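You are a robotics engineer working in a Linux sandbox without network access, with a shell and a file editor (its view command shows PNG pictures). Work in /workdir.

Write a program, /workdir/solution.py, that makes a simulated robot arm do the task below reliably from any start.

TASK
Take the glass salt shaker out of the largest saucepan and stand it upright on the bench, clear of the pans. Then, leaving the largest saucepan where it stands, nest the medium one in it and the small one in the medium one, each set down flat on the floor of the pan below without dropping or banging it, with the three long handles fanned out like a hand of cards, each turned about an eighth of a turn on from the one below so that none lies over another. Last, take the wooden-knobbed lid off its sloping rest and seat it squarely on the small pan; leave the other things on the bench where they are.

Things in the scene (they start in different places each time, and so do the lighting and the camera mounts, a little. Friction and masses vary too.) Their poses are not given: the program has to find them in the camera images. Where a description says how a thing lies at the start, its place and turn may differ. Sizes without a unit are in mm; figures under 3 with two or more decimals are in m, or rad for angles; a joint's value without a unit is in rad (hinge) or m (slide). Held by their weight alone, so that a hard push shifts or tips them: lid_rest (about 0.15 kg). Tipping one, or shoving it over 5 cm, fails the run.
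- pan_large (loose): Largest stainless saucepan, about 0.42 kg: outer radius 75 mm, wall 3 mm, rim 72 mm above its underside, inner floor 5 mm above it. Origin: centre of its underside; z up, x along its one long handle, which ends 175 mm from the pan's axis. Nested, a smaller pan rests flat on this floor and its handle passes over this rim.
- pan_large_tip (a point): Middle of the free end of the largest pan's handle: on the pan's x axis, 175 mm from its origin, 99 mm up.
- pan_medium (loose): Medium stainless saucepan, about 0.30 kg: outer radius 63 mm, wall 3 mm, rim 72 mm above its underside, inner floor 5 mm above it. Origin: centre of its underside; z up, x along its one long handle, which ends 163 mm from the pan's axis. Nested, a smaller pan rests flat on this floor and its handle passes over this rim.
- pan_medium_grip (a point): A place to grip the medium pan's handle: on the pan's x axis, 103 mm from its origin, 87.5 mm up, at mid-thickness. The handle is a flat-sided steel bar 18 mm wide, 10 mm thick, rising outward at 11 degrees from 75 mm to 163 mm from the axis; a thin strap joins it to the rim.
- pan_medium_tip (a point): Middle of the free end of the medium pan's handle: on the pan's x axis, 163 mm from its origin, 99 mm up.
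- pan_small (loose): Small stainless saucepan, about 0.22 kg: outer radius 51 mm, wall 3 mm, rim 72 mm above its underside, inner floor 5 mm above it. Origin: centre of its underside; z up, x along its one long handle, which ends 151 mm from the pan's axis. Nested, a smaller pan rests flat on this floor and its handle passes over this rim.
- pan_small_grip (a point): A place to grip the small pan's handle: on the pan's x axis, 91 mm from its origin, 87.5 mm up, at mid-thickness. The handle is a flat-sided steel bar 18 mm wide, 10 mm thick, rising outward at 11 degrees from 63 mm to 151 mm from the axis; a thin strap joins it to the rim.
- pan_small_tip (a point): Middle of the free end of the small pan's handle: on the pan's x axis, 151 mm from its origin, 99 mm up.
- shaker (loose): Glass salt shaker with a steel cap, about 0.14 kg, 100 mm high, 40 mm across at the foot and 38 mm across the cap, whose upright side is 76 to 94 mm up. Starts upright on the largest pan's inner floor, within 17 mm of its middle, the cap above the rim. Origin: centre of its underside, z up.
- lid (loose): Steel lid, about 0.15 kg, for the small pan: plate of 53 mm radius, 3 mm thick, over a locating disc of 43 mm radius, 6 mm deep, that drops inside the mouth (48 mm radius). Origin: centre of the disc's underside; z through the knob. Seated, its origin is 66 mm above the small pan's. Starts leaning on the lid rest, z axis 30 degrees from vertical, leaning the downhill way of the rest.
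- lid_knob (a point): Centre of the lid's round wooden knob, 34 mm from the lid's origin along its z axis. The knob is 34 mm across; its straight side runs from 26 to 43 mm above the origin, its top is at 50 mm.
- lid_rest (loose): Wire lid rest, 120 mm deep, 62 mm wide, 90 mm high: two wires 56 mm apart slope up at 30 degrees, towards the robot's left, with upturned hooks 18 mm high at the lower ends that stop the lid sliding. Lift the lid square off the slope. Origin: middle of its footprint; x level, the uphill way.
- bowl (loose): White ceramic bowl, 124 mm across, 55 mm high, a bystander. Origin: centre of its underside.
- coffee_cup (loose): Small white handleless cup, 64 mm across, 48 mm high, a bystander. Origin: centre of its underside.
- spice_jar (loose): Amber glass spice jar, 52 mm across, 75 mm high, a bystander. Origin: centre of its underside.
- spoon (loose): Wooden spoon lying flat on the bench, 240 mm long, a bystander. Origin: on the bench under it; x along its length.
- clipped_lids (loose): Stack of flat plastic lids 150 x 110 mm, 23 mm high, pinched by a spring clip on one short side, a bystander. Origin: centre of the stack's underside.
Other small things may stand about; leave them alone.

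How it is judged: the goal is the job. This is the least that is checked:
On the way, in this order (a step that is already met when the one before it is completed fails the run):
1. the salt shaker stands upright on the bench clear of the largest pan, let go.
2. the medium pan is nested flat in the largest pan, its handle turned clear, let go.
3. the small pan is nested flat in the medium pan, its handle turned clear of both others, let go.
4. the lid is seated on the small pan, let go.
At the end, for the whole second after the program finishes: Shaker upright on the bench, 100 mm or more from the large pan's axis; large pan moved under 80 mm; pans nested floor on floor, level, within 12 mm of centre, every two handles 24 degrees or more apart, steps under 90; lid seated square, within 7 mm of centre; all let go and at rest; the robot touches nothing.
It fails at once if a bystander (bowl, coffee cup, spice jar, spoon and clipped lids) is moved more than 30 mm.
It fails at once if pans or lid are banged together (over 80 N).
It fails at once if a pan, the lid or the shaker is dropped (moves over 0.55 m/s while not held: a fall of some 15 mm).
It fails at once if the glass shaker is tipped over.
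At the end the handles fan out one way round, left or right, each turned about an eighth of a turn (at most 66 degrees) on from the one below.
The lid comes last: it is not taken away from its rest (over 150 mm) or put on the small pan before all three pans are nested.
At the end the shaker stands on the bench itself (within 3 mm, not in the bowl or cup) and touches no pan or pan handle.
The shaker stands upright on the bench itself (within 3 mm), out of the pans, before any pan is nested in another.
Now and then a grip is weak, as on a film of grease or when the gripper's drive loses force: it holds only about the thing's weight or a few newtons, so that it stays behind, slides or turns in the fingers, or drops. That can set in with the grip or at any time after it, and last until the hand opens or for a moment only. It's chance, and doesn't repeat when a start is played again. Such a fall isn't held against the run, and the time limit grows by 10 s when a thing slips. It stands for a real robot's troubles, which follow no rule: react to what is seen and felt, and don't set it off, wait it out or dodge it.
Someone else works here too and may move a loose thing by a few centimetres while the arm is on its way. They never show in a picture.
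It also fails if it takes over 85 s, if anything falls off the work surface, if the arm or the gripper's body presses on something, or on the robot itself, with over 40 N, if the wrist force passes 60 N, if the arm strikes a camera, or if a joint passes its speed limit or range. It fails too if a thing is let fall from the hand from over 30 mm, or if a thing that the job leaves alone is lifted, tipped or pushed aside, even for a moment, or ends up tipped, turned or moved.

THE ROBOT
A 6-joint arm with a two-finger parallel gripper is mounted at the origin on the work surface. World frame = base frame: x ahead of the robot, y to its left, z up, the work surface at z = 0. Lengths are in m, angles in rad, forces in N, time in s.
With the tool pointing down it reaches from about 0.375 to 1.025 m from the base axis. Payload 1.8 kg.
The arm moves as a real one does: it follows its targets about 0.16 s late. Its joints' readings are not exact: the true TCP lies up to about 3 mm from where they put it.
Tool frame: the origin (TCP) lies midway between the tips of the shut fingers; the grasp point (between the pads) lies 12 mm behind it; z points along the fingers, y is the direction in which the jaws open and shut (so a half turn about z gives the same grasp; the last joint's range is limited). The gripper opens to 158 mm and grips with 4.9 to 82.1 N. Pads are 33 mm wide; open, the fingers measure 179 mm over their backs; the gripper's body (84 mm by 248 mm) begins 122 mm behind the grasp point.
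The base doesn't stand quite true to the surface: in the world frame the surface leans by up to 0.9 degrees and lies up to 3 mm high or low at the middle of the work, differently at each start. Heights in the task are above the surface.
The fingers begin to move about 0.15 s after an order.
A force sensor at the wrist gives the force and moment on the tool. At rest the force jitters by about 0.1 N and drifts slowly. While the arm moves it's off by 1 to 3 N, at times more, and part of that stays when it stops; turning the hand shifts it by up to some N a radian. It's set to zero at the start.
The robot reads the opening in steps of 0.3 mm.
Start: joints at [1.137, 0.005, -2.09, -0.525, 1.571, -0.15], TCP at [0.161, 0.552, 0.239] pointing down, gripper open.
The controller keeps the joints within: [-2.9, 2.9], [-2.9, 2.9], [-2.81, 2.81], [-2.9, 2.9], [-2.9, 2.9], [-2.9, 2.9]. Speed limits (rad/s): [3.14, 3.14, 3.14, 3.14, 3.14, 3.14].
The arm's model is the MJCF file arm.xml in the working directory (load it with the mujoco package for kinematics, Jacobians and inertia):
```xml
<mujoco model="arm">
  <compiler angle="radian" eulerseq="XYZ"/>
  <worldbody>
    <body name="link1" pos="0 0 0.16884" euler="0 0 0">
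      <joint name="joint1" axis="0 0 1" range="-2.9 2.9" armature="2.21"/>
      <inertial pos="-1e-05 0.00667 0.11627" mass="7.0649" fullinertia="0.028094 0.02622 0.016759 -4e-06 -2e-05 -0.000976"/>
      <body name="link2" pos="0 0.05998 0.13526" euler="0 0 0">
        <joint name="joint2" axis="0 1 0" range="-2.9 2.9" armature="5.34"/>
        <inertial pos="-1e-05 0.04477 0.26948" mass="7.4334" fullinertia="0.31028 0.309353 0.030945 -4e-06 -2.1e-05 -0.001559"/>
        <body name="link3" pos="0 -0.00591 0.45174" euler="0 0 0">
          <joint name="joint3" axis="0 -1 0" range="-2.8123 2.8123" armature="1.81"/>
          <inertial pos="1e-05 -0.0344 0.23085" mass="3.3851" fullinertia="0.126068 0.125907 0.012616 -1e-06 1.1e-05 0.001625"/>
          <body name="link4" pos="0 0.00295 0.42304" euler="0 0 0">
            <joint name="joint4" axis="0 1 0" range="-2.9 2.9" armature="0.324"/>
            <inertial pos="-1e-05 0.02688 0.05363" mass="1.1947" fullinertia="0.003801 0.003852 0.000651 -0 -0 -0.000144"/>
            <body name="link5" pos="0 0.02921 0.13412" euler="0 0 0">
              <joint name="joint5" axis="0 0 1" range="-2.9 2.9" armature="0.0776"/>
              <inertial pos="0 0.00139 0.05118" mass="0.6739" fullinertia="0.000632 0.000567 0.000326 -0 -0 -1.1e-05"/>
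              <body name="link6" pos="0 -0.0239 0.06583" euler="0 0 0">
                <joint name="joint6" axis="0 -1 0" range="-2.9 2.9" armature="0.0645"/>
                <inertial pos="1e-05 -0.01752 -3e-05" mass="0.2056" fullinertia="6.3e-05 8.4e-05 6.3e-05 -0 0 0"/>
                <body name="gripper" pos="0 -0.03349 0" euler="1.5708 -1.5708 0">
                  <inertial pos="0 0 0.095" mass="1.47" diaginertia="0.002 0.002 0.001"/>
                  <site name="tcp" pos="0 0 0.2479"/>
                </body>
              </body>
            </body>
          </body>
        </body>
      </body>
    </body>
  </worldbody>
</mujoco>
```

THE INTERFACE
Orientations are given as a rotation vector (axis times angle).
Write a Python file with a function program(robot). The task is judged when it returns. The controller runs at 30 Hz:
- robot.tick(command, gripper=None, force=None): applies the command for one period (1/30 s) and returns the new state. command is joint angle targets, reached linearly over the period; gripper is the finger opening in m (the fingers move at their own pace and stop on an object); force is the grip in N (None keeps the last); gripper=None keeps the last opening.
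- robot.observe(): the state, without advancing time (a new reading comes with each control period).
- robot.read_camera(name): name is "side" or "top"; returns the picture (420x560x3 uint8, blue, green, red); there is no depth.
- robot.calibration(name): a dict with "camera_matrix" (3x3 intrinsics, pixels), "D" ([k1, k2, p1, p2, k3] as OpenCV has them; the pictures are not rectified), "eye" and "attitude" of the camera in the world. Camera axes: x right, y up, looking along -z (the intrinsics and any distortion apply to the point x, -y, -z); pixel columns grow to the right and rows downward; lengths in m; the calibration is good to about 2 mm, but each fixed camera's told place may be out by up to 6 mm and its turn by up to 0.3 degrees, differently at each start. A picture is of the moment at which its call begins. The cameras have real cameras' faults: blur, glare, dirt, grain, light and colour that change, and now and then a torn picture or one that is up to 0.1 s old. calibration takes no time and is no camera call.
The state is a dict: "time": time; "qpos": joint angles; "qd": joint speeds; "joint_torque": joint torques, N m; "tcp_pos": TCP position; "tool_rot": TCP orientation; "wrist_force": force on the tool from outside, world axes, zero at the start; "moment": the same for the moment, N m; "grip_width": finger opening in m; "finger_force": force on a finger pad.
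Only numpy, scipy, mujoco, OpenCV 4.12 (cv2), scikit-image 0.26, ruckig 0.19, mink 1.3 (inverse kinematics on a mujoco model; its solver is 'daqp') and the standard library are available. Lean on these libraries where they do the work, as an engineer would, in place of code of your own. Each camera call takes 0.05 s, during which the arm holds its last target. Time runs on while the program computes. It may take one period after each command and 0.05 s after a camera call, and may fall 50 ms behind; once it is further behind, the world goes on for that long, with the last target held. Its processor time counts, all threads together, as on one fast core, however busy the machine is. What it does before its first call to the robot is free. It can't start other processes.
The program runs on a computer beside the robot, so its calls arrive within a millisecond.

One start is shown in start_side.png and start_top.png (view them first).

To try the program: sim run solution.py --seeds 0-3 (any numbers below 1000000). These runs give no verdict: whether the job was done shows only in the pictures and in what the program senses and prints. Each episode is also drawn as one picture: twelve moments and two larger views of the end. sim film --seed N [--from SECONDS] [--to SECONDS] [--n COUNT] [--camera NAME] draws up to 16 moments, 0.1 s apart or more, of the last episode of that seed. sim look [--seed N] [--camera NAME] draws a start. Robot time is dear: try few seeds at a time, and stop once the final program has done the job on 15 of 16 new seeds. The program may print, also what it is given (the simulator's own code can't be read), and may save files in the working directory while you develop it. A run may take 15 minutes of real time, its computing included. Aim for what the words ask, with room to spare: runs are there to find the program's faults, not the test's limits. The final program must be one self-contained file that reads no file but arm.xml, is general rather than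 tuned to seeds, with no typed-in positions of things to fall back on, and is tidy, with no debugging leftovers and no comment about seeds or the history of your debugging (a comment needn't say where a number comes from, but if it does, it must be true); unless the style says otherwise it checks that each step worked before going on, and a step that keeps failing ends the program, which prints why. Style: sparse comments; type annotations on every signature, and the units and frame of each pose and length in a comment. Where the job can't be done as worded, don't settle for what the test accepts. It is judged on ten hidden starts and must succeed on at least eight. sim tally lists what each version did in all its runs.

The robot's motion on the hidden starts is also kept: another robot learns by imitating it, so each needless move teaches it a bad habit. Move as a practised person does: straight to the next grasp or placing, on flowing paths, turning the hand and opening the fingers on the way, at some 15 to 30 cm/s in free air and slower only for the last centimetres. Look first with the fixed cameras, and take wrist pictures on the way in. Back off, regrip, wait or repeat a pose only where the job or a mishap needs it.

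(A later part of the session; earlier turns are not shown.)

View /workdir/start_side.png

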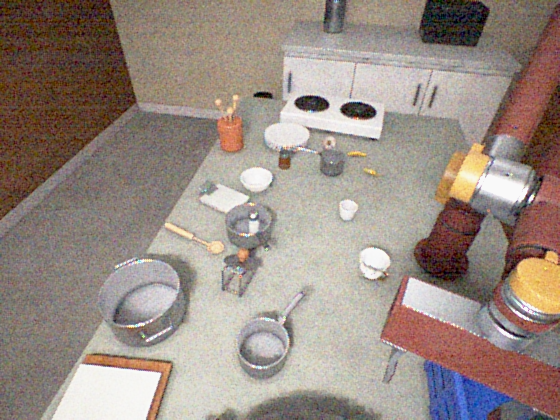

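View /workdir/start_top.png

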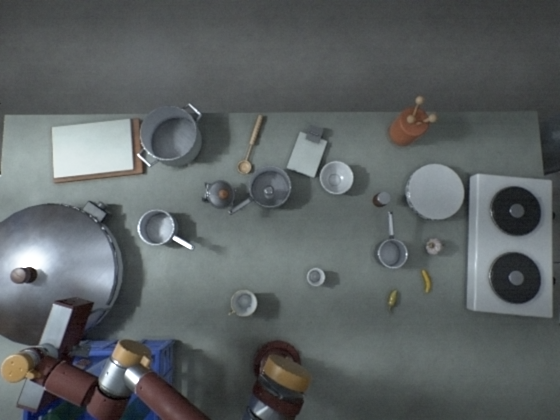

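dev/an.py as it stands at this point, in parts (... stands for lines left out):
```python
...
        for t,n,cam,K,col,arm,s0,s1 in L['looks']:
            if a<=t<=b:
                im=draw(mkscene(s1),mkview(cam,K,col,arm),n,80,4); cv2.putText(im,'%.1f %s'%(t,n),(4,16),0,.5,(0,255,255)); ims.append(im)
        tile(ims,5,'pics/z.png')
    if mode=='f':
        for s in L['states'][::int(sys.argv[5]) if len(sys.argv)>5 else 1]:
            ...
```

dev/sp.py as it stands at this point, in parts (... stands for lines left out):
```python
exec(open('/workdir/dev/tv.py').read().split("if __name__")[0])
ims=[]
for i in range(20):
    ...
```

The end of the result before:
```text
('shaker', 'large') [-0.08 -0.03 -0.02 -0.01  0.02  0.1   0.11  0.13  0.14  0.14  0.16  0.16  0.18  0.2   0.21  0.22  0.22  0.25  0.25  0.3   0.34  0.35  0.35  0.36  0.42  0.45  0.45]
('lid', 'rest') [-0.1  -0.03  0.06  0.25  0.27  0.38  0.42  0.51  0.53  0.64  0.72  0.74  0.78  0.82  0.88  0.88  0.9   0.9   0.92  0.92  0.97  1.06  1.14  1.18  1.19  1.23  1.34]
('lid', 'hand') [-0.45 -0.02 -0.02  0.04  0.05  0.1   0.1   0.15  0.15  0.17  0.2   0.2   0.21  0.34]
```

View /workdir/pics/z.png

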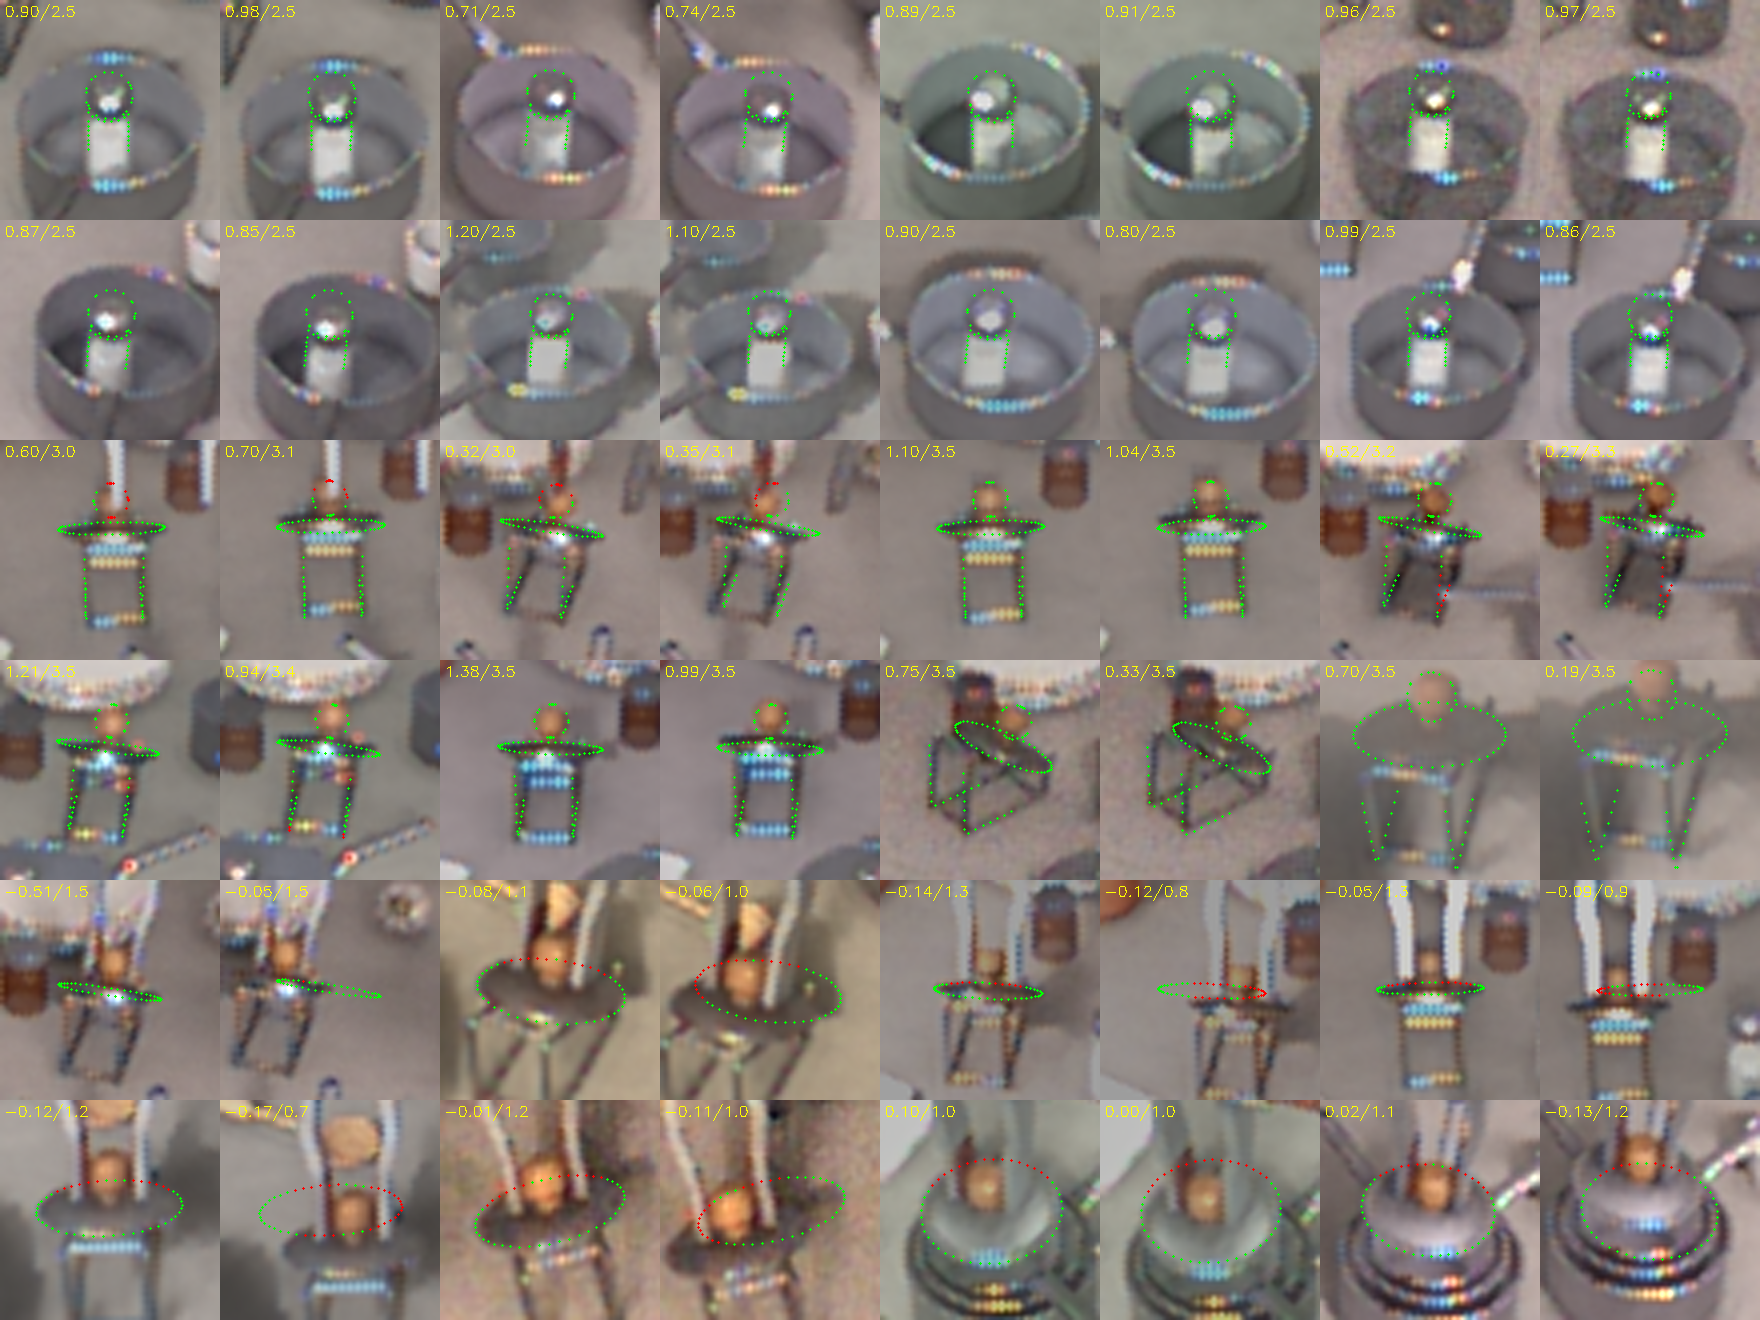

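```bash
cd /workdir; cat > dev/x.py <<'E'
exec(open('/workdir/dev/an.py').read().split("if __name__=='__main__':\n    L=get")[0])
C=[]
for i in range(20):
    L,V=load(i); s=survey(Scene(L),V); s=copy.deepcopy(s)
    P=variants(s.pose['shaker'],disc_grid(.006,.0005),np.zeros(1)); T=P[s.judge('shaker',V[:1],P)[0].argmax()]; print(np.round((T-s.pose['shaker'])[:2,3]*1e3,1),end=''); s.pose['shaker']=T; C.append((s,'shaker',V[1]))
print()
def one(C,c):
    global contours
    contours=lambda *a:[c]
    return round(float(np.mean([(lambda r:r[0][0]/r[1][0])(s.judge(n,[v],s.pose[n][None],('x',))) for s,n,v in C])),2)
Z=np.arange(.066,.095,.003); print(Z)
for line in(-1,0): print('ring',line,[one(C,ring(.018,z,20,line=line,near_side=True)) for z in Z])
print('ring bright inside',[one(C,ring(.018,z,20,bright_inside=True,near_side=True)) for z in Z])
for r in(.017,.019,.021): print('ball',r,[one(C,ball((z+.009)*UP,r,line=-1)) for z in Z])
for r in(.014,.015,.016,.017,.018): print('tube',r,[one(C,tube(a*UP,b*UP,r,7,bright_inside=True)) for a,b in((.025,.058),(.015,.05),(.03,.05))])
C=[]
for f in sorted(glob.glob('data/r_*.pkl')):
    t,n,cam,K,col,arm,s0,s1=pickle.load(open(f,'rb'))['looks'][-1]; C.append((mkscene(s1),n,mkview(cam,K,col,arm)))
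for line in(-1,0,1): print('lid',line,[one(C,ring(r,.0075,48,line=line)) for r in np.arange(.048,.0561,.001)])
tile([draw(s,v,n,50,8) for s,n,v in C if not (globals().update(contours=lambda *a:[ring(.053,.0075,48)]))],4,'pics/z.png')
E
python dev/x.py
```

View /workdir/pics/z.png

```text
[1.  1.5][1. 2.][1.5 2.5][0.  3.5][1.5 2. ][-0.5  2.5][-1.5  1.5][1.  2.5][-0.5  2. ][1.  2.5][1.  2.5][0. 3.][-0.5  1.5][1.5 2.5][1. 3.][1.5 2. ][0.  1.5][-2.5  2. ][2.  2.5][-1.   2.5]
[0.066 0.069 0.072 0.075 0.078 0.081 0.084 0.087 0.09  0.093]
ring -1 [-0.62, -0.63, -0.51, -0.18, 0.07, 0.23, 0.46, 0.58, 0.56, 0.41]
ring 0 [-0.63, -0.63, -0.51, -0.18, 0.05, -0.0, -0.39, -0.54, -0.21, 0.06]
ring bright inside [-0.47, -0.58, -0.68, -0.75, -0.77, -0.75, -0.66, -0.34, 0.22, 0.41]
ball 0.017 [-0.31, -0.23, -0.06, 0.13, 0.31, 0.43, 0.45, 0.35, 0.22, 0.04]
ball 0.019 [-0.35, -0.31, -0.16, 0.05, 0.18, 0.27, 0.29, 0.25, 0.17, 0.07]
ball 0.021 [-0.34, -0.3, -0.22, -0.14, -0.03, 0.02, 0.04, 0.06, 0.06, 0.02]
tube 0.014 [0.44, 0.51, 0.53]
tube 0.015 [0.5, 0.55, 0.58]
tube 0.016 [0.55, 0.57, 0.61]
tube 0.017 [0.56, 0.56, 0.61]
tube 0.018 [0.55, 0.55, 0.59]
lid -1 [-0.06, -0.01, 0.05, 0.09, 0.13, 0.17, 0.2, 0.2, 0.18]
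lid 0 [-0.2, -0.15, -0.09, -0.03, 0.01, 0.04, 0.03, -0.04, -0.12]
lid 1 [0.05, 0.14, 0.2, 0.21, 0.2, 0.16, 0.11, 0.04, -0.04]
```

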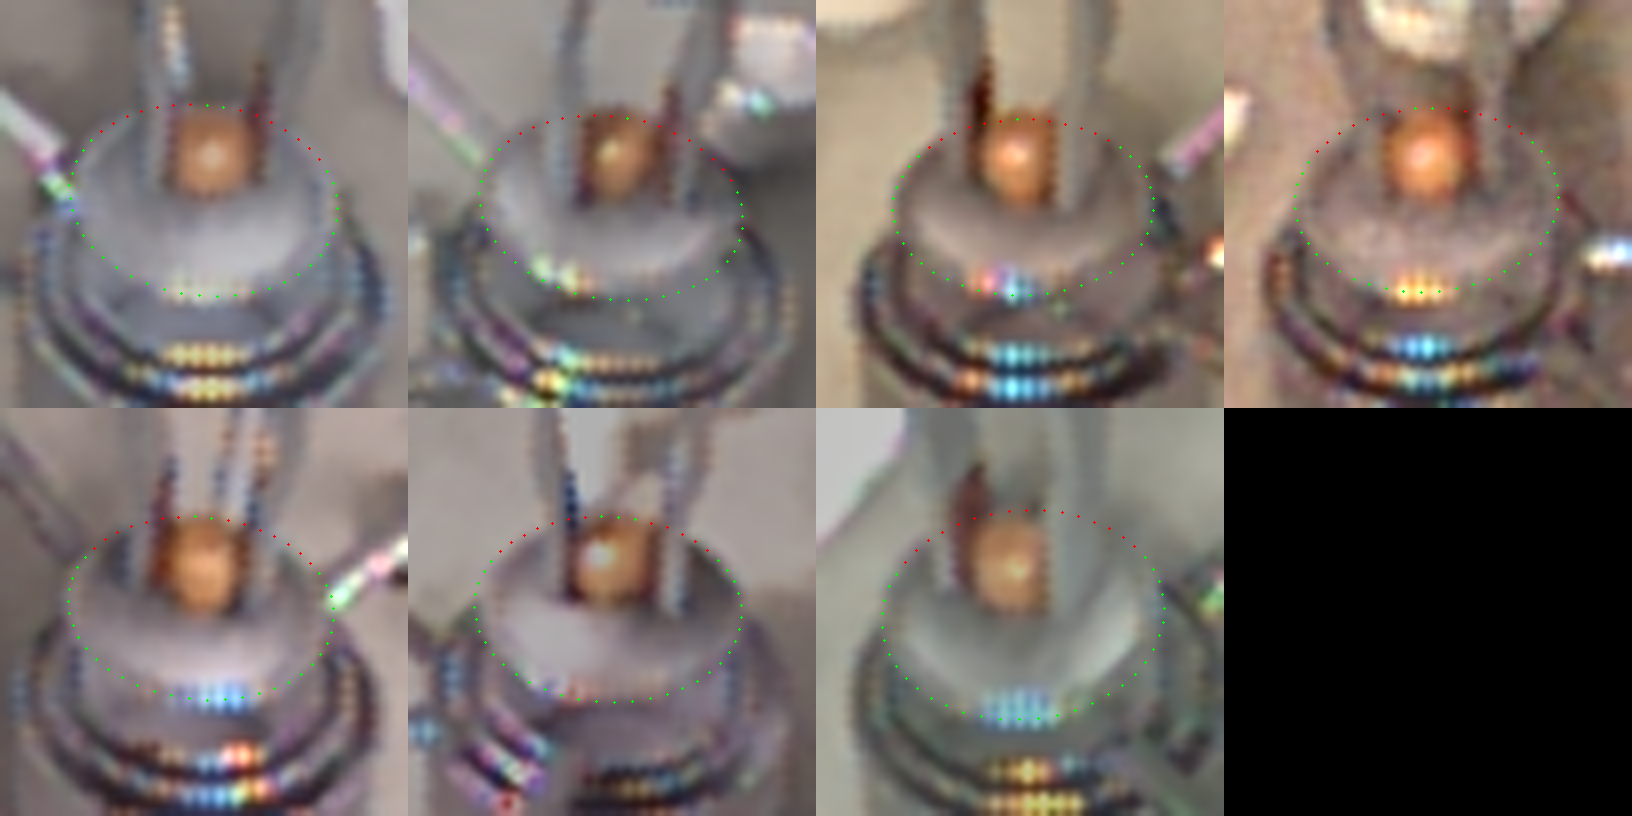

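```bash
cd /workdir; python - <<'E'
s=open('dev/a_vision.py').read()
def rep(a,b):
    global s
    assert s.count(a)==1,a
    s=s.replace(a,b)
rep("ring(0.018, 0.076, 20, line=-1, near_side=True), ball(0.088 * UP, 0.019, line=-1, weight=0.5)","ring(0.018, 0.085, 20, line=-1, near_side=True), ball(0.090 * UP, 0.017, line=-1)")
rep("tube(0.025 * UP, 0.058 * UP","tube(0.025 * UP, 0.055 * UP")
rep('''    if part == "knob":''','''    if part == "bead":
        return [ring(0.0515, 0.0075, 48, weight=2.0, line=1)]
    if part == "knob":''')
rep('''"hand": ("plate",)}.get(support, ("plate", "knob"))''','''"hand": ("bead",)}.get(support, ("bead", "knob"))''')
rep("evidence[best] < 0.08 * in_view[best]","evidence[best] < 0.03 * in_view[best]")
rep('''    def cropped(self, eye: Pose, point: Array, reach: float) -> "Lens":
        """The same lens, keeping only what lies within `reach` (m) of a world point (m)."""
        pixel, scale = self.project(eye, point)
        low = np.clip(pixel - reach * scale, 0, (520, 380)).astype(int)
        high = np.maximum(pixel + reach * scale, low + 40).astype(int)''','''    def cropped(self, eye: Pose, points: Array, reach: float) -> "Lens":
        """The same lens, keeping only what lies within `reach` (m) of some world points (m)."""
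        pixels, scale = self.project(eye, points)
        low = np.clip((pixels - reach * scale).min(0), 0, (520, 380)).astype(int)
        high = np.maximum((pixels + reach * scale).max(0), low + 40).astype(int)''')
rep('''    def terms(self''','''    def adopt(self, trial: "Scene") -> None:
        self.pose, self.support, self.cov = trial.pose, trial.support, trial.cov

    def terms(self''')
rep('''def find_pan(scene: Scene, name: str, views: list[View]) -> Scene:
    """The scene with a pan on the bench added; its handle's direction is still unknown."""''','''def find_pan(scene: Scene, name: str, views: list[View]) -> float:
    """Add a pan on the bench, its handle's direction still unknown. Returns the evidence for it."""''')
rep('''    evidence, scene = max(trials, key=lambda trial: trial[0])
    if evidence < 0.8:
        raise Failure(f"cannot see the {name} pan")
    return scene
''','''    evidence, trial = max(trials, key=lambda trial: trial[0])
    scene.adopt(trial)
    return evidence
''')
rep('''def knob_candidates(scene: Scene, support: str, top: View)''','''def knob_candidates(scene: Scene, top: View)''')
rep('''scene.seat("lid", support)[1] + 0.032''','''LID_ON_REST[2] + 0.032''')
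a=s.index("def find_lid"); b=s.index("# ---------------------------------------------------------------- choosing")
s=s[:a]+'''def find_lid(scene: Scene, views: list[View]) -> float:
    """Add the lid on its rest. Returns the evidence for it."""
    poses = np.array([scene.resting("lid", "rest", knob + 0.035 * np.sin(LID_LEAN) * heading(yaw), yaw)
                      for knob in knob_candidates(scene, views[0]) for yaw in np.radians(np.arange(0, 181, 6))])
    scene.introduce("lid", "rest", poses[0])
    rough = poses[scene.judge("lid", views, poses)[0].argmax()]
    return best_fit(scene, "lid", "rest", views,
                    variants(rough, disc_grid(0.006, 0.002), np.radians(np.arange(-15, 16, 3))))


def survey(lenses: dict[str, Lens], views: list[View]) -> Scene:
    """Find every thing in the top and the side view."""
    scene = Scene(lenses)
    for name in PAN_RADIUS:
        if find_pan(scene, name, views) < 0.8:
            raise Mishap(f"cannot see the {name} pan")
    if find_lid(scene, views) < 0.4:
        raise Mishap("cannot see the lid")
    for name in PAN_RADIUS:
        find_handle(scene, name, views)
        for view in views:
            scene.measure(name, view)
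    middle = scene.resting("shaker", "large", scene.pose["large"][:2, 3], 0.0)
    if best_fit(scene, "shaker", "large", views, variants(middle, disc_grid(0.028, 0.0015), NO_TURN)) < 0.6:
        raise Mishap("cannot see the shaker")
    return scene


def follow(scene: Scene, names: list[str], views: list[View]) -> bool:
    """Catch up with things that move as one, in case they were shifted. False if the last is plainly gone."""
    def search(shifts: Array, turns: Array) -> tuple[Array, Array, Array]:
        anchor = scene.pose[names[0]]
        moves = variants(anchor, shifts, turns) @ np.linalg.inv(anchor)
        return moves, *np.sum([scene.judge(name, views, moves @ scene.pose[name]) for name in names], 0)

    def shift(move: Pose) -> None:
        for name in names:
            scene.pose[name] = move @ scene.pose[name]

    shifts = disc_grid(0.06, 0.004)
    moves, evidence, in_view = search(shifts, NO_TURN)
    near = np.flatnonzero(np.linalg.norm(shifts, axis=1) < 0.006)
    best, here = evidence.argmax(), near[evidence[near].argmax()]
    expected = evidence[here] + 0.3 * max(in_view[best] - in_view[here], 0)  # for what is hidden here
    if evidence[best] > max(1.2 * expected, expected + 0.2, 0.3):
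        shift(moves[best])
        moves, evidence, _ = search(disc_grid(0.004, 0.002), np.radians(np.arange(-24, 25, 2)))
        shift(moves[evidence.argmax()])
        scene.loosen(names, pose_of(scene.pose[names[0]][:3, 3]), [0.004, 0.004, 0.0003, 0, 0, 0.05])
    evidence = sum(scene.measure(names[-1], view) for view in views)
    return evidence > 0 or scene.judge(names[-1], views, scene.pose[names[-1]][None])[1][0] < 1.5


def relocate(scene: Scene, name: str, guesses: list[tuple[str, Pose, float]], views: list[View]) -> float:
    """Find a thing again, given (support, rough pose, search radius in m) guesses. Returns the evidence."""
    trials = []
    for support, pose, radius in guesses:
        trial = copy.deepcopy(scene)
        start = trial.resting(name, support, pose[:2, 3], yaw_of(pose))
        trial.introduce(name, support, start)
        poses = variants(start, disc_grid(radius, 0.003), NO_TURN)
        parts = [part for part in trial.parts(name) if part != "handle"]
        trial.introduce(name, support, poses[trial.judge(name, views, poses, parts)[0].argmax()])
        if name in PAN_RADIUS:
            find_handle(trial, name, views)
        turns = np.radians(np.arange(-30, 31, 3)) if support == "rest" else NO_TURN
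        poses = variants(trial.pose[name], disc_grid(0.003, 0.0015), turns)
        trials.append((best_fit(trial, name, support, views, poses), trial))
    evidence, trial = max(trials, key=lambda trial: trial[0])
    scene.adopt(trial)
    return evidence


def slipped_poses(name: str, pose: Pose, hand: Pose, pitches: Array, slides: Array) -> Array:
    """A held thing's pose after it has turned about the jaws' axis by each pitch (rad) and slid by each length (m)."""
    axis = hand[:3, 1] * np.sign(hand[:3, 1] @ pose[:3, 1])
    away = -pose[:3, 0] - 0.194 * pose[:3, 2] if name in PAN_RADIUS else -pose[:3, 2]
    return np.array([pose_of(hand[:3, 3], -pitch * axis) @ pose_of(slide * away - hand[:3, 3]) @ pose
                     for pitch in pitches for slide in slides])


def refit_in_hand(scene: Scene, name: str, hand: Pose, views: list[View], suspect: bool) -> float:
    """Measure a held thing, which may have slipped in the fingers. Returns the evidence."""
    pan = name in PAN_RADIUS
    pitches = np.radians(np.r_[-6:20:1.0, 20:82:2.0] if pan else np.r_[-36:37:3.0])
    poses = slipped_poses(name, scene.pose[name], hand, pitches, np.r_[-0.003:0.034 if pan else 0.01:0.003])
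    scene.loosen([name], hand, [0.0007] * 3 + [0.003, 0.008, 0.003])
    slipped = copy.deepcopy(scene)
    slipped.pose[name] = poses[scene.judge(name, views, poses)[0].argmax()]
    slipped.loosen([name], hand, [0.0015, 0, 0.001, 0, 0.02, 0])
    steady_evidence, slipped_evidence = (sum(s.measure(name, view) for view in views) for s in (scene, slipped))
    if slipped_evidence > max(steady_evidence, 0.1) + (0.04 if suspect else 0.2):
        scene.adopt(slipped)
        return slipped_evidence
    return steady_evidence


'''+s[b:]
rep("TOOL_DOWN =","NO_TURN = np.zeros(1)\nTOOL_DOWN =")
rep('''"shaker": 25.0, "medium": 75.0, "small": 70.0, "lid": 35.0}  # N''','''"shaker": 20.0, "medium": 75.0, "small": 70.0, "lid": 25.0}  # N
HANDLE_MOMENT = {"medium": 0.27, "small": 0.17}  # N m about the jaws' axis while a pan is held level''')
open('dev/a_vision.py','w').write(s)

s=open('dev/b_motion.py').read()
rep('''    def __init__(self, change: Array, speed: float, start: float) -> None:
        self.change, self.start = change, start
        # A radian of turn counts as 0.18 m of travel.
        self.length = max(np.linalg.norm(change[:3]), 0.18 * np.linalg.norm(change[3:]), 1e-6)''','''    def __init__(self, change: Array, length: float, speed: float, start: float) -> None:
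        self.change, self.length, self.start = change, max(length, 1e-6), start''')
rep('''    def move(self, change: Array, speed: float) -> Stroke:
        self.strokes.append(Stroke(change, speed, self.clock))
        self.goal = self.goal + change
        return self.strokes[-1]

    def move_to_height(self, height: float, speed: float) -> Stroke:
        return self.move(''','''    def move(self, change: Array, speed: float) -> None:
        """Start a stroke, at a speed (m/s) that holds for the pivot and for the hand; a radian counts as 0.18 m."""
        track = [self.hand_at(self.goal + share * change)[:3, 3] for share in np.linspace(0, 1, 6)]
        length = max(np.linalg.norm(change[:3]), 5 * np.linalg.norm(np.diff(track, axis=0), axis=1).max(),
                     0.18 * np.linalg.norm(change[3:]))
        self.strokes.append(Stroke(change, length, speed, self.clock))
        self.goal = self.goal + change

    def shift(self, offset: Array, speed: float) -> None:
        """Move by a world offset (m)."""
        self.move(np.r_[offset, 0, 0, 0], speed)

    def move_to_height(self, height: float, speed: float) -> None:
        self.shift(''')
rep("self.shift((height - self.goal[2]) * np.eye(6)[2], speed)","self.shift((height - self.goal[2]) * UP, speed)")
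rep('''speed: float) -> Stroke:
        """Move to a stance, but for its height."""
        return self.move(''','''speed: float) -> None:
        """Move to a stance, but for its height."""
        self.move(''')
rep('''        self.opening, self.force =''','''        self.history = deque([self.state], maxlen=12)
        self.opening, self.force =''')
rep('''        return pose_of(self.state["tcp_pos"], self.state["tool_rot"]) @ pose_of(-PAD_DEPTH * UP)
''','''        return hand_of(self.state)
''')
rep('''class Stroke:''','''def hand_of(state: dict) -> Pose:
    return pose_of(state["tcp_pos"], state["tool_rot"]) @ pose_of(-PAD_DEPTH * UP)


class Stroke:''')
rep('''self.opening, self.force)

''','''self.opening, self.force)
        self.history.append(self.state)

    def jaw_moment(self) -> float:
        """The recent moment (N m) about the jaws' axis, less what accelerating the hand takes."""
        states, hand = list(self.history)[-8:], self.hand
        if len(states) < 8:
            return 0.0
        times = np.array([state["time"] for state in states])
        acceleration = 2 * np.polyfit(times - times[-1], [state["tcp_pos"] @ hand[:3, 0] for state in states], 2)[0]
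        return float(np.mean([state["moment"] @ hand[:3, 1] for state in states[1:-1]]) + 0.25 * acceleration)

''')
open('dev/b_motion.py','w').write(s)
s=open('dev/a_vision.py').read()
rep("from dataclasses","from collections import Counter, deque\nfrom dataclasses")
open('dev/a_vision.py','w').write(s)
E
cat > dev/c_job.py <<'E'


# ---------------------------------------------------------------- the job

class Job:
    TRAVEL, LIFT, DESCENT, CREEP = 0.27, 0.20, 0.12, 0.02  # m/s
    HEADROOM = 0.03  # m over the things on a track
    ATTEMPTS = 4

    def __init__(self, model: mujoco.MjModel, robot: Any) -> None:
        self.robot, self.arm = robot, Arm(model, robot)
        self.lenses = {camera: Lens(robot.calibration(camera)) for camera in CAMERAS}
        self.hand = self.arm.hand
        self.held: str | None = None
        self.unchecked: str | None = None  # set down, and not yet seen to be there
        self.origin: dict[str, tuple[str, Pose]] = {}  # each thing's support and pose before it was picked up
        self.recovering = self.grip_faltered = False
        self.empty_moment = self.loaded_moment = 0.0  # N m about the jaws' axis
        self.shaker_place = np.zeros(3)  # m, world
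        for attempt in range(self.ATTEMPTS):
            views = self.look(frames=2 + attempt)
            try:
                self.scene = survey(self.lenses, views)
                break
            except Mishap as mishap:
                reason = mishap
        else:
            raise Failure(reason)
        self.fan_side = choose_fan(self.scene)
        self.bench = open_bench(self.scene, views[0])

    # ---- time and senses

    def tick(self, lead: float = 0.0) -> None:
        self.arm.tick(lead)
        state, before, self.hand = self.arm.state, self.hand, self.arm.hand
        if self.held:
            self.scene.pose[self.held] = self.hand @ np.linalg.solve(before, self.scene.pose[self.held])
            self.grip_faltered |= state["finger_force"] < 0.7 * self.arm.force
            if state["grip_width"] < GRIP_WIDTH[self.held] - 0.006:
                self.held = None
                raise Mishap("it slipped out of the fingers")
        if np.linalg.norm(state["wrist_force"]) > 20 and not self.recovering:
            raise Mishap("the hand bumped into something")

    def run_until(self, time_left: float = 0.0) -> None:
        while self.arm.time_left() > time_left:
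            self.tick()

    def pause(self, duration: float) -> None:
        for _ in range(round(duration / PERIOD)):
            self.tick()

    def run_to_touch(self, limit: float, time_left: float = 0.0) -> bool:
        """Go on until the upward force on the hand passes a limit (N). Returns whether it did."""
        while self.arm.time_left() > time_left:
            self.tick()
            if self.arm.state["wrist_force"][2] > limit:
                self.arm.halt()
                return True
        return False

    def upward_force(self) -> float:
        return float(np.mean([state["wrist_force"][2] for state in list(self.arm.history)[-5:]]))

    def look(self, *names: str, cameras: tuple[str, ...] = CAMERAS, frames: int = 1) -> list[View]:
        """Views of the surroundings of some things, or of the whole bench."""
        views = []
        for camera in cameras:
            if self.arm.strokes:
                self.tick(lead=0.025)  # the arm holds its target during the camera call
            lens = self.lenses[camera]
            if names:
                middles = np.array([self.scene.pose[name][:3, 3] + 0.05 * UP for name in names])
                lens = lens.cropped(self.scene.pose[camera], middles, 0.25)
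            pieces = self.arm.pieces()
            views.append(View(camera, lens, [self.robot.read_camera(camera) for _ in range(frames)], pieces))
        return views

    def check_on(self, name: str, views: list[View]) -> bool:
        """Follow a thing that someone may have moved. False if it is plainly gone."""
        stack = sorted(self.scene.stack(name), key=THINGS.index)
        if name == "shaker" and "large" in stack:
            follow(self.scene, ["shaker", "large"], views)
            stack = [name]
        return follow(self.scene, stack, views)

    def in_hand(self, name: str) -> Pose:
        """The held thing's pose in the hand frame."""
        return np.linalg.solve(self.hand, self.scene.pose[name])

    # ---- planning

    def destination(self, name: str) -> Pose:
        if name in PAN_RADIUS:
            return fanned(self.scene, name, self.fan_side)
        place = self.shaker_place if name == "shaker" else self.scene.pose["small"][:2, 3]
        return self.scene.resting(name, BELOW[name], place, yaw_of(self.scene.pose[name]))

    def in_place(self, name: str) -> bool:
        scene = self.scene
        if scene.support[name] != BELOW[name]:
            return False
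        if name == "shaker":
            pans = np.vstack([outline(pan, pose) for pan, pose in fan_plan(scene, self.fan_side).items()])
            return bool(np.linalg.norm((scene.pose[name] - scene.pose["large"])[:2, 3]) > 0.115
                        and gaps(scene.pose[name][:3, 3], pans) > 0.04)
        error = np.linalg.solve(self.destination(name), scene.pose[name])
        covered = name in scene.support.values()
        return covered or (abs(yaw_of(error)) < 0.2 and (name != "lid" or np.linalg.norm(error[:2, 3]) < 0.0065))

    def keyed(self, name: str) -> bool:
        """Whether a thing has to be gripped across its own x axis."""
        return name in PAN_RADIUS or self.scene.support[name] == "rest"

    def grasp_pose(self, name: str, yaw: float) -> Pose:
        """The hand's pose on a thing, as near to a world yaw (rad) as the thing allows."""
        pose = self.scene.pose[name]
        spin = yaw - yaw_of(pose)
        if self.keyed(name):
            spin = np.pi * round(spin / np.pi)
        return pose @ pose_of(grip_point(name), spin * UP) @ TOOL_DOWN

    def plan_yaws(self, name: str) -> tuple[float, float]:
        """The hand's world yaws (rad) for picking and placing: the least turning within the wrist's range."""
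        pose, end, now = self.scene.pose[name], self.destination(name), self.arm.goal[3]
        start_point, end_point = (apply(p, grip_point(name))[0] for p in (pose, end))
        starts = yaw_of(pose) + np.pi * np.arange(-2, 3) if self.keyed(name) else now + 0.2 * np.arange(-10, 11)
        turns = wrap(yaw_of(end) - yaw_of(pose)) + 2 * np.pi * np.arange(-1, 2) if name in PAN_RADIUS else [0.0]

        def cost(yaws: tuple[float, float]) -> float:
            worst = max(abs(wrist_angle(start_point, yaws[0])), abs(wrist_angle(end_point, yaws[1])))
            return abs(yaws[0] - now) + 1.5 * abs(yaws[1] - yaws[0]) + 100 * max(worst - 2.7, 0)

        return min(((start, start + turn) for start in starts for turn in turns), key=cost)

    # ---- picking up

    def reach(self, name: str, yaw: float) -> None:
        """Bring the open fingers round a thing, looking at it on the way."""
        arm, scene = self.arm, self.scene

        def stance(standoff: float) -> Array:
            return arm.stance(self.grasp_pose(name, yaw) @ pose_of(-standoff * UP), yaw)

        height = skyline(scene, arm.goal[:3], stance(0.05)[:3], 0.06) + self.HEADROOM + PAD_DEPTH
        if arm.goal[2] < height:
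            arm.move_to_height(height, self.LIFT)
            self.run_until(0.35)
        arm.move_over(stance(0.05), self.TRAVEL)
        self.run_until(max(arm.time_left() - 0.3, 1.5))
        arm.opening = GRIP_WIDTH[name] + 0.034
        self.run_until(1.5)
        arm.move_to_height(min(arm.goal[2], height), self.DESCENT)
        self.run_until(0.7)

        previous, self.unchecked = self.unchecked, None
        views = self.look(name, previous or name)
        if previous and not (self.check_on(previous, views) and self.in_place(previous)):
            raise Mishap("it is not where it was set down", previous)
        self.tick()
        if not self.check_on(name, views):
            raise Mishap("it is not where it was")
        for _ in range(self.ATTEMPTS):
            arm.move_over(stance(0.05), self.TRAVEL)
            self.run_until(0.35)
            limit, aim = self.upward_force() + 8, stance(0.0)
            arm.move(aim - arm.goal, self.DESCENT)
            self.run_until(arm.time_left() - 0.15)
            self.check_on(name, self.look(name, cameras=("side",)))
            if np.linalg.norm((stance(0.0) - aim)[:2]) < 0.006:
                break
            arm.halt()
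            arm.move_to_height(stance(0.05)[2], self.DESCENT)
        else:
            raise Mishap("it does not keep still")
        if self.run_to_touch(limit, 0.1):
            raise Mishap("the fingers met something on the way down")

    def grip(self, name: str) -> None:
        arm, scene = self.arm, self.scene
        self.origin[name] = scene.support[name], scene.pose[name]
        arm.force = GRIP_FORCE[name]
        while arm.opening > GRIP_WIDTH[name] - 0.004:
            arm.opening -= 0.14 * PERIOD
            self.tick()
        self.empty_moment = arm.jaw_moment()
        arm.opening = 0.0
        self.pause(0.27)
        if abs(arm.state["grip_width"] - GRIP_WIDTH[name]) > 0.004:
            raise Mishap("the fingers did not close on it squarely")
        self.held, self.grip_faltered = name, False
        scene.grasp(name, self.hand)
        if name != "lid":
            scene.measure(name, self.look(name, cameras=("side",))[0])
        arm.turn_about(self.in_hand(name)[:3, 3])
        self.loaded_moment = self.empty_moment - HANDLE_MOMENT.get(name, 0.0) * np.sign(arm.pivot[0])

    # ---- carrying

    def watch_until(self, name: str, time_left: float) -> None:
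        """Go on while feeling for a pan that swings in the fingers, and look when it feels so."""
        arm, next_look = self.arm, 0.0
        while arm.time_left() > time_left:
            self.tick()
            lifted = self.scene.pose[name][2, 3] - self.origin[name][1][2, 3]
            if name not in PAN_RADIUS or lifted < 0.025 or arm.clock < next_look:
                continue
            moment = arm.jaw_moment()
            if (moment - self.loaded_moment) * np.sign(arm.pivot[0]) > 0.55 * HANDLE_MOMENT[name]:
                next_look = arm.clock + 0.4
                if self.seen_level(name):
                    self.loaded_moment = moment

    def seen_level(self, name: str) -> bool:
        """Whether the cameras show the moving pan still level. It is a mishap if they show it turned."""
        pitches = np.radians(np.r_[0:80:2.0])
        evidence, in_view = np.zeros(len(pitches)), 0.0
        for camera in CAMERAS:
            views = self.look(name, cameras=(camera,))
            poses = slipped_poses(name, self.scene.pose[name], self.hand, pitches, np.zeros(1))
            # The picture may be up to three periods old.
            lags = [hand_of(state) @ np.linalg.inv(self.hand) for state in list(self.arm.history)[-4:]]
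            found, weight = self.scene.judge(name, views, np.vstack([lag @ poses for lag in lags]))
            evidence += found.reshape(len(lags), -1).max(0)
            in_view += weight[-len(pitches)]
        level = evidence[:3].max()
        if evidence.max() > max(level + 0.25, 0.3) or (in_view > 1.5 and level < 0):
            raise Mishap("it turned in the fingers")
        return level > 0.3

    def carry(self, name: str, yaw: float) -> None:
        """Bring the held thing over its destination."""
        arm, scene, below = self.arm, self.scene, BELOW[name]

        def stance() -> Array:
            return arm.stance(self.destination(name) @ np.linalg.inv(self.in_hand(name)), yaw)

        half_width = PAN_RADIUS.get(name, 0.05) + 0.025
        height = skyline(scene, arm.goal[:3], stance()[:3], half_width) + self.HEADROOM
        height += half_width * np.hypot(*scene.pose[name][:2, 2]) * (0.3 if name == "lid" else 1.0)
        if self.origin[name][0] == "rest" and arm.goal[2] < self.origin[name][1][2, 3] + 0.01:
            arm.shift(0.045 * scene.pose[name][:3, 2], self.DESCENT)
            self.run_until(0.35)
        arm.move_to_height(max(height, arm.goal[2]), self.LIFT)
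        self.watch_until(name, 0.42)
        arm.move_over(stance(), self.TRAVEL)
        if below == "bench":
            self.run_until(0.45)
            return
        self.watch_until(name, 0.75)
        self.check_on(below, self.look(below))
        arm.move_over(stance(), self.TRAVEL)
        self.watch_until(name, 0.55)
        arm.move_to_height(scene.pose[below][2, 3] + RIM + 0.025, self.DESCENT)
        self.watch_until(name, 0.0)

        for _ in range(self.ATTEMPTS):
            self.pause(0.13)
            views = self.look(name, cameras=("side",), frames=2)
            refit_in_hand(scene, name, self.hand, views, self.grip_faltered)
            self.grip_faltered = False
            arm.turn_about(self.in_hand(name)[:3, 3])
            self.check_on(below, views)
            if np.linalg.norm(stance()[4:]) > MOST_TILT:
                raise Mishap("it turned in the fingers")
            correction = stance() - arm.goal
            arm.move_over(stance(), self.DESCENT)
            if np.linalg.norm(correction[:2]) < 0.006 and np.linalg.norm(correction[4:]) < 0.06:
                return
            arm.move_to_height(max(arm.goal[2], scene.pose[below][2, 3] + RIM + 0.025), self.DESCENT)
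            self.run_until()
        raise Mishap("it will not line up")

    # ---- setting down

    def set_down(self, name: str) -> None:
        arm, scene = self.arm, self.scene
        height, touch = self.destination(name)[2, 3], self.upward_force() + 3.5

        def proud() -> float:
            return scene.pose[name][2, 3] - height

        def creep(speed: float) -> None:
            arm.move_to_height(height - 0.012, speed)
            if not self.run_to_touch(touch):
                raise Mishap("it met no support")

        arm.move_to_height(height + 0.006, self.DESCENT if name != "shaker" else 0.16)
        if not self.run_to_touch(touch + 3, 0.15):
            creep(self.CREEP)
        if name == "lid" and proud() > 0.0035:
            self.nudge_off_rim()
            creep(self.CREEP)
        if name in PAN_RADIUS and 0.006 < proud() < RIM - 0.025:
            # Inside and on its far edge: a light grip lets it turn flat.
            arm.force = LIGHT_GRIP
            self.pause(0.3)
            creep(2 * self.CREEP)
        if proud() > {"shaker": 0.025, "lid": 0.0075}.get(name, 0.012):
            raise Mishap("it came to rest too high")
        slip = max(abs(proud()) - 0.003, 0) + 0.002 * self.grip_faltered
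        scene.loosen([name], self.hand, [0.0005 + slip / 2, 0.0005, 0.0007 + slip, 0.005, 0.02, 0.003])
        scene.settle(name, BELOW[name])
        self.unchecked = name

    def nudge_off_rim(self) -> None:
        """Ease the lid a little way from the side on which it bears."""
        self.pause(0.1)
        pressed, free = self.arm.state, self.arm.history[0]
        force, moment = (pressed[key] - free[key] for key in ("wrist_force", "moment"))
        moment = moment - np.cross(-0.27 * UP, force)  # about the lid, 0.27 m below the sensor
        side = np.cross(UP, moment)
        self.arm.shift(-0.004 * side / (np.linalg.norm(side) + 1e-9) + 0.0015 * UP, self.CREEP)
        self.run_until()
        self.pause(0.1)

    def let_go(self) -> None:
        arm = self.arm
        width, self.held = arm.state["grip_width"], None
        arm.opening = max(arm.opening, width + 0.034) if width < 0.045 else arm.opening
        for _ in range(30):
            self.tick()
            if arm.state["grip_width"] > min(width + 0.003, arm.opening - 0.002):
                break
        arm.turn_about(np.zeros(3))

    # ---- after a mishap

    def can_carry_on(self, name: str) -> bool:
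        """Whether the held thing can still be set down by tilting the hand."""
        scene = self.scene
        if name == "shaker":
            self.bench[1][gaps(self.bench[0], self.shaker_place[None]) < 0.06] = 0
            return True
        self.pause(0.4)
        views = self.look(name, frames=2)
        evidence = refit_in_hand(scene, name, self.hand, views, True)
        self.arm.turn_about(self.in_hand(name)[:3, 3])
        self.loaded_moment = self.arm.jaw_moment()
        if name == "lid":
            return True
        barely_lifted = np.linalg.norm((scene.pose[name] - self.origin[name][1])[:3, 3]) < 0.07
        bears_load = (self.empty_moment - self.loaded_moment) * np.sign(self.arm.pivot[0]) > 0.5 * HANDLE_MOMENT[name]
        tilt = np.arccos(abs(self.in_hand(name)[2, 2]))
        return evidence > 0.2 and tilt < MOST_TILT and (bears_load or not barely_lifted)

    def put_back(self, name: str) -> None:
        """Lay a pan that hangs in the fingers down where it came from, far edge first."""
        arm, scene = self.arm, self.scene
        arm.turn_about(np.zeros(3))
        origin = self.origin[name][1]
        grasp = arm.stance(origin @ pose_of(grip_point(name)) @ TOOL_DOWN, self.yaws[0])
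        grasp[3] = self.yaws[0] + wrap(2 * (grasp[3] - self.yaws[0])) / 2
        back = heading(yaw_of(origin))
        span, rise = PAN_RADIUS[name] + grip_point(name)[0], grip_point(name)[2]
        strut = np.hypot(span, rise)  # from the grip to the far edge of the pan's base

        def setback(angle: float) -> float:
            return 0.8 * (span - strut * np.cos(min(angle, np.pi / 2)))

        if np.linalg.norm((arm.goal - grasp)[:2]) > 0.04:
            over = grasp.copy()
            over[:3] -= setback(np.arctan2(rise, span) + np.arccos(abs(self.in_hand(name)[2, 2]))) * back
            arm.move_to_height(skyline(scene, arm.goal[:3], over[:3], 0.12) + strut + self.HEADROOM, self.LIFT)
            self.run_until(0.2)
            arm.move_over(over, self.LIFT)
            self.run_until()
            self.pause(0.3)
            limit = self.upward_force() + 2.5
            arm.move_to_height(grasp[2], 0.05)
            self.run_to_touch(limit)
        arm.force = LIGHT_GRIP
        # Back first and down later: the arc on which the pan turns about its far edge.
        arm.move_over(grasp, 0.1)
        self.run_until(0.6 * arm.time_left())
        arm.move_to_height(grasp[2], 0.07)
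        self.run_to_touch(self.upward_force() + 15)
        self.pause(0.2)

    def find_again(self, name: str) -> None:
        """Rise, and look for a thing where it may have come to rest; step aside if the arm is in the way."""
        arm, scene = self.arm, self.scene
        last = scene.pose[name]
        guesses = [("bench", last, 0.15)]
        if name in self.origin:
            guesses.append((*self.origin[name], 0.05))
        if scene.support[name] != "hand":
            guesses.append((scene.support[name], last, 0.09))
        if name != "shaker":
            guesses.append((BELOW[name], scene.pose[BELOW[name]], 0.012))
        arm.move_to_height(max(arm.goal[2], 0.2), self.LIFT)
        self.run_until()
        for swing in (0.0, 0.55, -1.1):
            turn = pose_of(rotvec=-np.sign(last[1, 3]) * swing * UP)
            arm.move(np.r_[apply(turn, arm.goal[:3])[0] - arm.goal[:3], yaw_of(turn), 0, 0], self.TRAVEL)
            self.run_until()
            self.pause(0.1)
            trial = copy.deepcopy(scene)
            if relocate(trial, name, guesses, self.look(frames=2)) > 0.8:
                scene.adopt(trial)
                return
        raise Failure(f"cannot find the {name} standing anywhere")

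    def recover(self, name: str) -> None:
        self.recovering = True
        self.arm.halt()
        try:
            if self.held and self.can_carry_on(name):
                return
            if self.held:
                self.put_back(name)
        except Mishap as mishap:
            print(f"{name}: {mishap.args[0]}")
            self.arm.halt()
        finally:
            self.recovering = False
        self.recovering = True
        self.let_go()
        self.find_again(name)
        self.recovering = False

    # ---- the whole job

    def transfer(self, name: str) -> None:
        if name == "shaker":
            self.shaker_place = shaker_place(self.scene, *self.bench, self.fan_side)
        if not self.held:
            self.yaws = self.plan_yaws(name)
            self.reach(name, self.yaws[0])
            self.grip(name)
        self.carry(name, self.yaws[1])
        self.set_down(name)
        self.let_go()

    def withdraw(self) -> None:
        self.arm.move_to_height(max(self.arm.goal[2], 0.19), self.LIFT)
        self.run_until()
        self.pause(0.1)
        self.unchecked = None
        if not follow(self.scene, ["lid"], self.look("lid", cameras=("side",), frames=2)):
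            raise Mishap("it is not where it was set down")

    def run(self) -> None:
        attempts: Counter[str] = Counter()
        reason = "it did not end up in its place"
        while name := next((name for name in BELOW if not self.in_place(name)), None):
            attempts[name] += 1
            if attempts[name] > self.ATTEMPTS:
                raise Failure(f"gave up on the {name}: {reason}")
            try:
                self.transfer(name)
                if name == "lid":
                    self.withdraw()
            except Mishap as mishap:
                reason, name, *_ = (*mishap.args, name)
                print(f"{name}: {reason}")
                self.recover(name)


def program(robot: Any) -> None:
    model = mujoco.MjModel.from_xml_path("arm.xml")
    try:
        Job(model, robot).run()
    except Failure as failure:
        print(f"stopped: {failure}")
E
python - <<'E'
s=open('/workdir/dev/a_vision.py').read()
s=s.replace("FAN_STEP =","LIGHT_GRIP = 10.0  # N: carries a pan but lets it turn\nMOST_TILT = np.radians(33)  # of the hand, to level a thing that has turned in it\nFAN_STEP =")
open('/workdir/dev/a_vision.py','w').write(s)
s=open('/workdir/dev/wrap.py').read()
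s=s.replace("'pick carry set_down let_go recover lay_down rediscover verify'","'reach grip carry set_down let_go recover put_back find_again can_carry_on nudge_off_rim seen_level withdraw'")
s=s.replace("_st=Scene.settle","""_rf=refit_in_hand
def refit_in_hand(s,n,h,v,su):
    a=s.pose[n].copy(); r=_rf(s,n,h,v,su); d=np.linalg.solve(a,s.pose[n]); ang=np.degrees(cv2.Rodrigues(d[:3,:3])[0].ravel())
    _ev('  refit',n,su,'%.2f'%r,np.round(d[:3,3]*1e3,1),np.round(ang,1),'!!' if su or abs(ang).max()>1.5 or np.linalg.norm(d[:3,3])>.004 else ''); return r
_rl=relocate
def relocate(s,n,g,v):
    r=_rl(s,n,g,v); _ev('!! relocate',n,s.support[n],'%.2f'%r,np.round(s.pose[n][:3,3],3),round(np.degrees(yaw_of(s.pose[n])))); return r
_st=Scene.settle""")
s=s.replace("if s.support.get(name)=='hand':","if s.support.get(name)=='hand' and s is _R[1].scene:")
s=s.replace("or 'end' in e","or e.endswith(' end') or 'seen_level' in e or 'nudge' in e or 'False' in e and 'follow' in e")
open('/workdir/dev/wrap.py','w').write(s)
s=open('/workdir/dev/tv.py').read().replace("survey(Scene(L),V)","survey(L,V)").replace("'%.2f %.2f'%tuple(a[0][0]/a[1][0] for a in e)","'%.2f %.2f'%tuple(a[0][0] for a in e)")
open('/workdir/dev/tv.py','w').write(s)
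E
python dev/tv.py
```

```text
0 0.22 1.58 la [0.525 0.17 ]  -51 1.70 2.03 |me [0.309 0.378]  -32 1.74 1.71 |sm [ 0.279 -0.335]  -43 1.86 2.11 |sh [0.544 0.175]   -0 1.03 1.34 |li [0.682 0.148]   90 0.63 1.15 |[-0.008  0.002  1.     0.   ]
1 0.18 1.65 la [0.546 0.022]   82 1.52 1.41 |me [ 0.52  -0.287]  104 2.05 1.08 |sm [0.414 0.41 ] -110 2.16 2.28 |sh [0.547 0.022]    0 0.73 1.74 |li [ 0.694 -0.15 ]   90 1.13 1.40 |[-0.004  0.007  1.     0.001]
2 0.11 1.59 la [ 0.501 -0.064]  -96 1.63 2.11 |me [0.672 0.254]    4 1.34 1.22 |DIFFsm [0.408 0.247]   71 1.63 1.84 |sh [ 0.508 -0.067]    0 0.52 1.70 |li [ 0.648 -0.278]   97 1.04 1.28 |[-0.014 -0.005  1.    -0.003]
3 0.09 1.64 la [0.571 0.018] -119 1.86 1.77 |me [ 0.56  -0.325] -168 1.98 1.69 |sm [0.379 0.323]   68 1.96 1.78 |sh [0.552 0.02 ]    0 0.83 1.65 |li [0.662 0.25 ]   82 0.66 1.21 |[ 0.015 -0.006  1.     0.   ]
4 0.08 1.56 la [0.61  0.023]   94 1.75 1.38 |me [0.401 0.335]  -53 2.06 1.89 |sm [ 0.494 -0.273] -176 1.97 1.89 |sh [0.622 0.013]    0 0.73 1.76 |li [0.607 0.274]  114 0.91 1.09 |[-0.003 -0.005  1.    -0.   ]
5 0.09 1.56 la [0.462 0.03 ]   -8 1.83 2.08 |me [ 0.392 -0.309]  -12 1.95 1.37 |sm [0.372 0.359]   15 1.20 1.96 |sh [0.453 0.03 ]    0 0.94 1.93 |li [ 0.633 -0.233]   92 1.02 0.99 |[-0.002  0.007  1.    -0.001]
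6 0.10 1.55 la [0.45  0.007]  -45 1.80 1.44 |me [ 0.349 -0.282]   27 1.78 0.68 |sm [0.564 0.376] -154 1.41 2.02 |sh [0.45  0.011]    0 0.88 1.33 |li [ 0.526 -0.36 ]   85 0.89 0.34 |[-0.005  0.001  1.    -0.   ]
7 0.10 1.57 la [0.557 0.12 ] -134 1.86 1.92 |me [0.412 0.236]  142 1.84 2.05 |sm [ 0.475 -0.364]   25 1.87 1.62 |sh [0.574 0.131]   -0 0.87 1.78 |li [ 0.66  -0.229]   77 1.20 1.23 |[0.003 0.003 1.    0.001]
8 0.11 1.53 la [0.438 0.045]   13 1.92 2.31 |me [ 0.378 -0.354]  -10 2.03 1.77 |sm [0.377 0.332]   -2 2.11 2.22 |sh [0.448 0.047]    0 0.98 1.96 |li [ 0.631 -0.259]  103 1.13 1.10 |[ 0.001  0.002  1.    -0.   ]
9 0.12 1.61 la [0.435 0.016]   50 1.94 2.19 |me [ 0.358 -0.31 ]  -38 1.81 1.42 |sm [0.378 0.397]   26 1.81 2.20 |sh [0.435 0.039]    0 0.91 1.87 |li [0.657 0.246]  104 0.49 1.12 |[ 0.006 -0.003  1.    -0.   ]
10 0.11 1.60 la [ 0.58  -0.096] -150 1.81 1.69 |me [0.468 0.3  ]  -35 1.94 1.87 |sm [ 0.426 -0.454]   88 1.76 1.19 |sh [ 0.596 -0.09 ]    0 0.78 1.76 |li [ 0.553 -0.338]   93 1.16 1.13 |[ 0.004 -0.     1.     0.001]
11 0.10 1.51 la [0.55  0.031]  -79 2.04 1.70 |me [0.34  0.263]  -42 1.86 1.91 |sm [ 0.507 -0.367]  158 1.92 1.76 |sh [0.56  0.029]    0 0.98 1.86 |li [0.566 0.268]  108 0.28 1.27 |[ 0.005 -0.002  1.    -0.   ]
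12 0.12 1.64 la [0.539 0.09 ]   15 1.97 1.58 |me [0.439 0.433]  -81 1.73 1.90 |sm [ 0.544 -0.405] -154 1.90 1.39 |sh [0.539 0.1  ]   -0 1.05 1.64 |li [0.591 0.316]  116 0.92 1.28 |[ 0.008 -0.007  1.    -0.   ]
13 0.12 1.56 la [0.46  0.025]   88 2.07 1.91 |me [0.397 0.337]  -88 1.96 2.13 |sm [ 0.395 -0.413]   36 1.80 1.31 |sh [0.455 0.017]    0 0.83 1.76 |li [0.686 0.177]   63 0.23 1.18 |[-0.005  0.002  1.     0.   ]
14 0.12 1.69 la [0.434 0.   ]   88 2.08 1.58 |me [ 0.569 -0.386] -156 1.79 0.88 |sm [0.508 0.282]   96 2.09 1.88 |sh [0.446 0.013]    0 1.02 1.86 |li [0.689 0.154]  112 0.69 1.39 |[ 0.013 -0.005  1.     0.   ]
15 0.11 1.58 la [0.487 0.072]    9 2.19 2.01 |me [0.358 0.294]   24 1.98 1.78 |sm [ 0.372 -0.239]   60 2.06 1.59 |sh [0.468 0.079]    0 0.96 1.56 |li [0.651 0.286]   97 0.43 0.98 |[ 0.011 -0.     1.     0.   ]
16 0.12 1.59 la [0.441 0.012]   -1 1.92 2.04 |me [0.523 0.482] -135 1.72 1.97 |sm [ 0.484 -0.4  ] -112 1.90 0.86 |sh [ 0.447 -0.003]    0 0.93 2.00 |li [0.638 0.244]   91 0.61 0.70 |[ 0.011 -0.004  1.     0.002]
17 0.10 1.58 la [ 0.453 -0.113]   84 1.92 0.92 |me [0.382 0.393]  -37 2.03 2.04 |sm [ 0.456 -0.348]   86 1.72 0.96 |sh [ 0.462 -0.113]    0 0.46 1.75 |li [ 0.605 -0.335]   50 0.73 0.59 |[0.005 0.003 1.    0.001]
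18 0.11 1.53 la [ 0.459 -0.135]   60 2.08 1.69 |me [0.448 0.217]  117 1.52 1.99 |sm [ 0.527 -0.296]   71 2.10 1.07 |sh [ 0.458 -0.138]    0 0.75 2.09 |li [ 0.632 -0.119]   99 1.07 1.31 |[ 0.008  0.001  1.    -0.   ]
19 0.12 1.53 la [0.593 0.076] -155 1.89 2.38 |me [0.476 0.477]  -45 2.16 1.74 |sm [ 0.573 -0.407] -134 1.94 1.65 |sh [0.584 0.058]    0 0.60 1.95 |li [0.529 0.259]   75 0.38 0.96 |[ 0.005 -0.001  1.     0.001]
```

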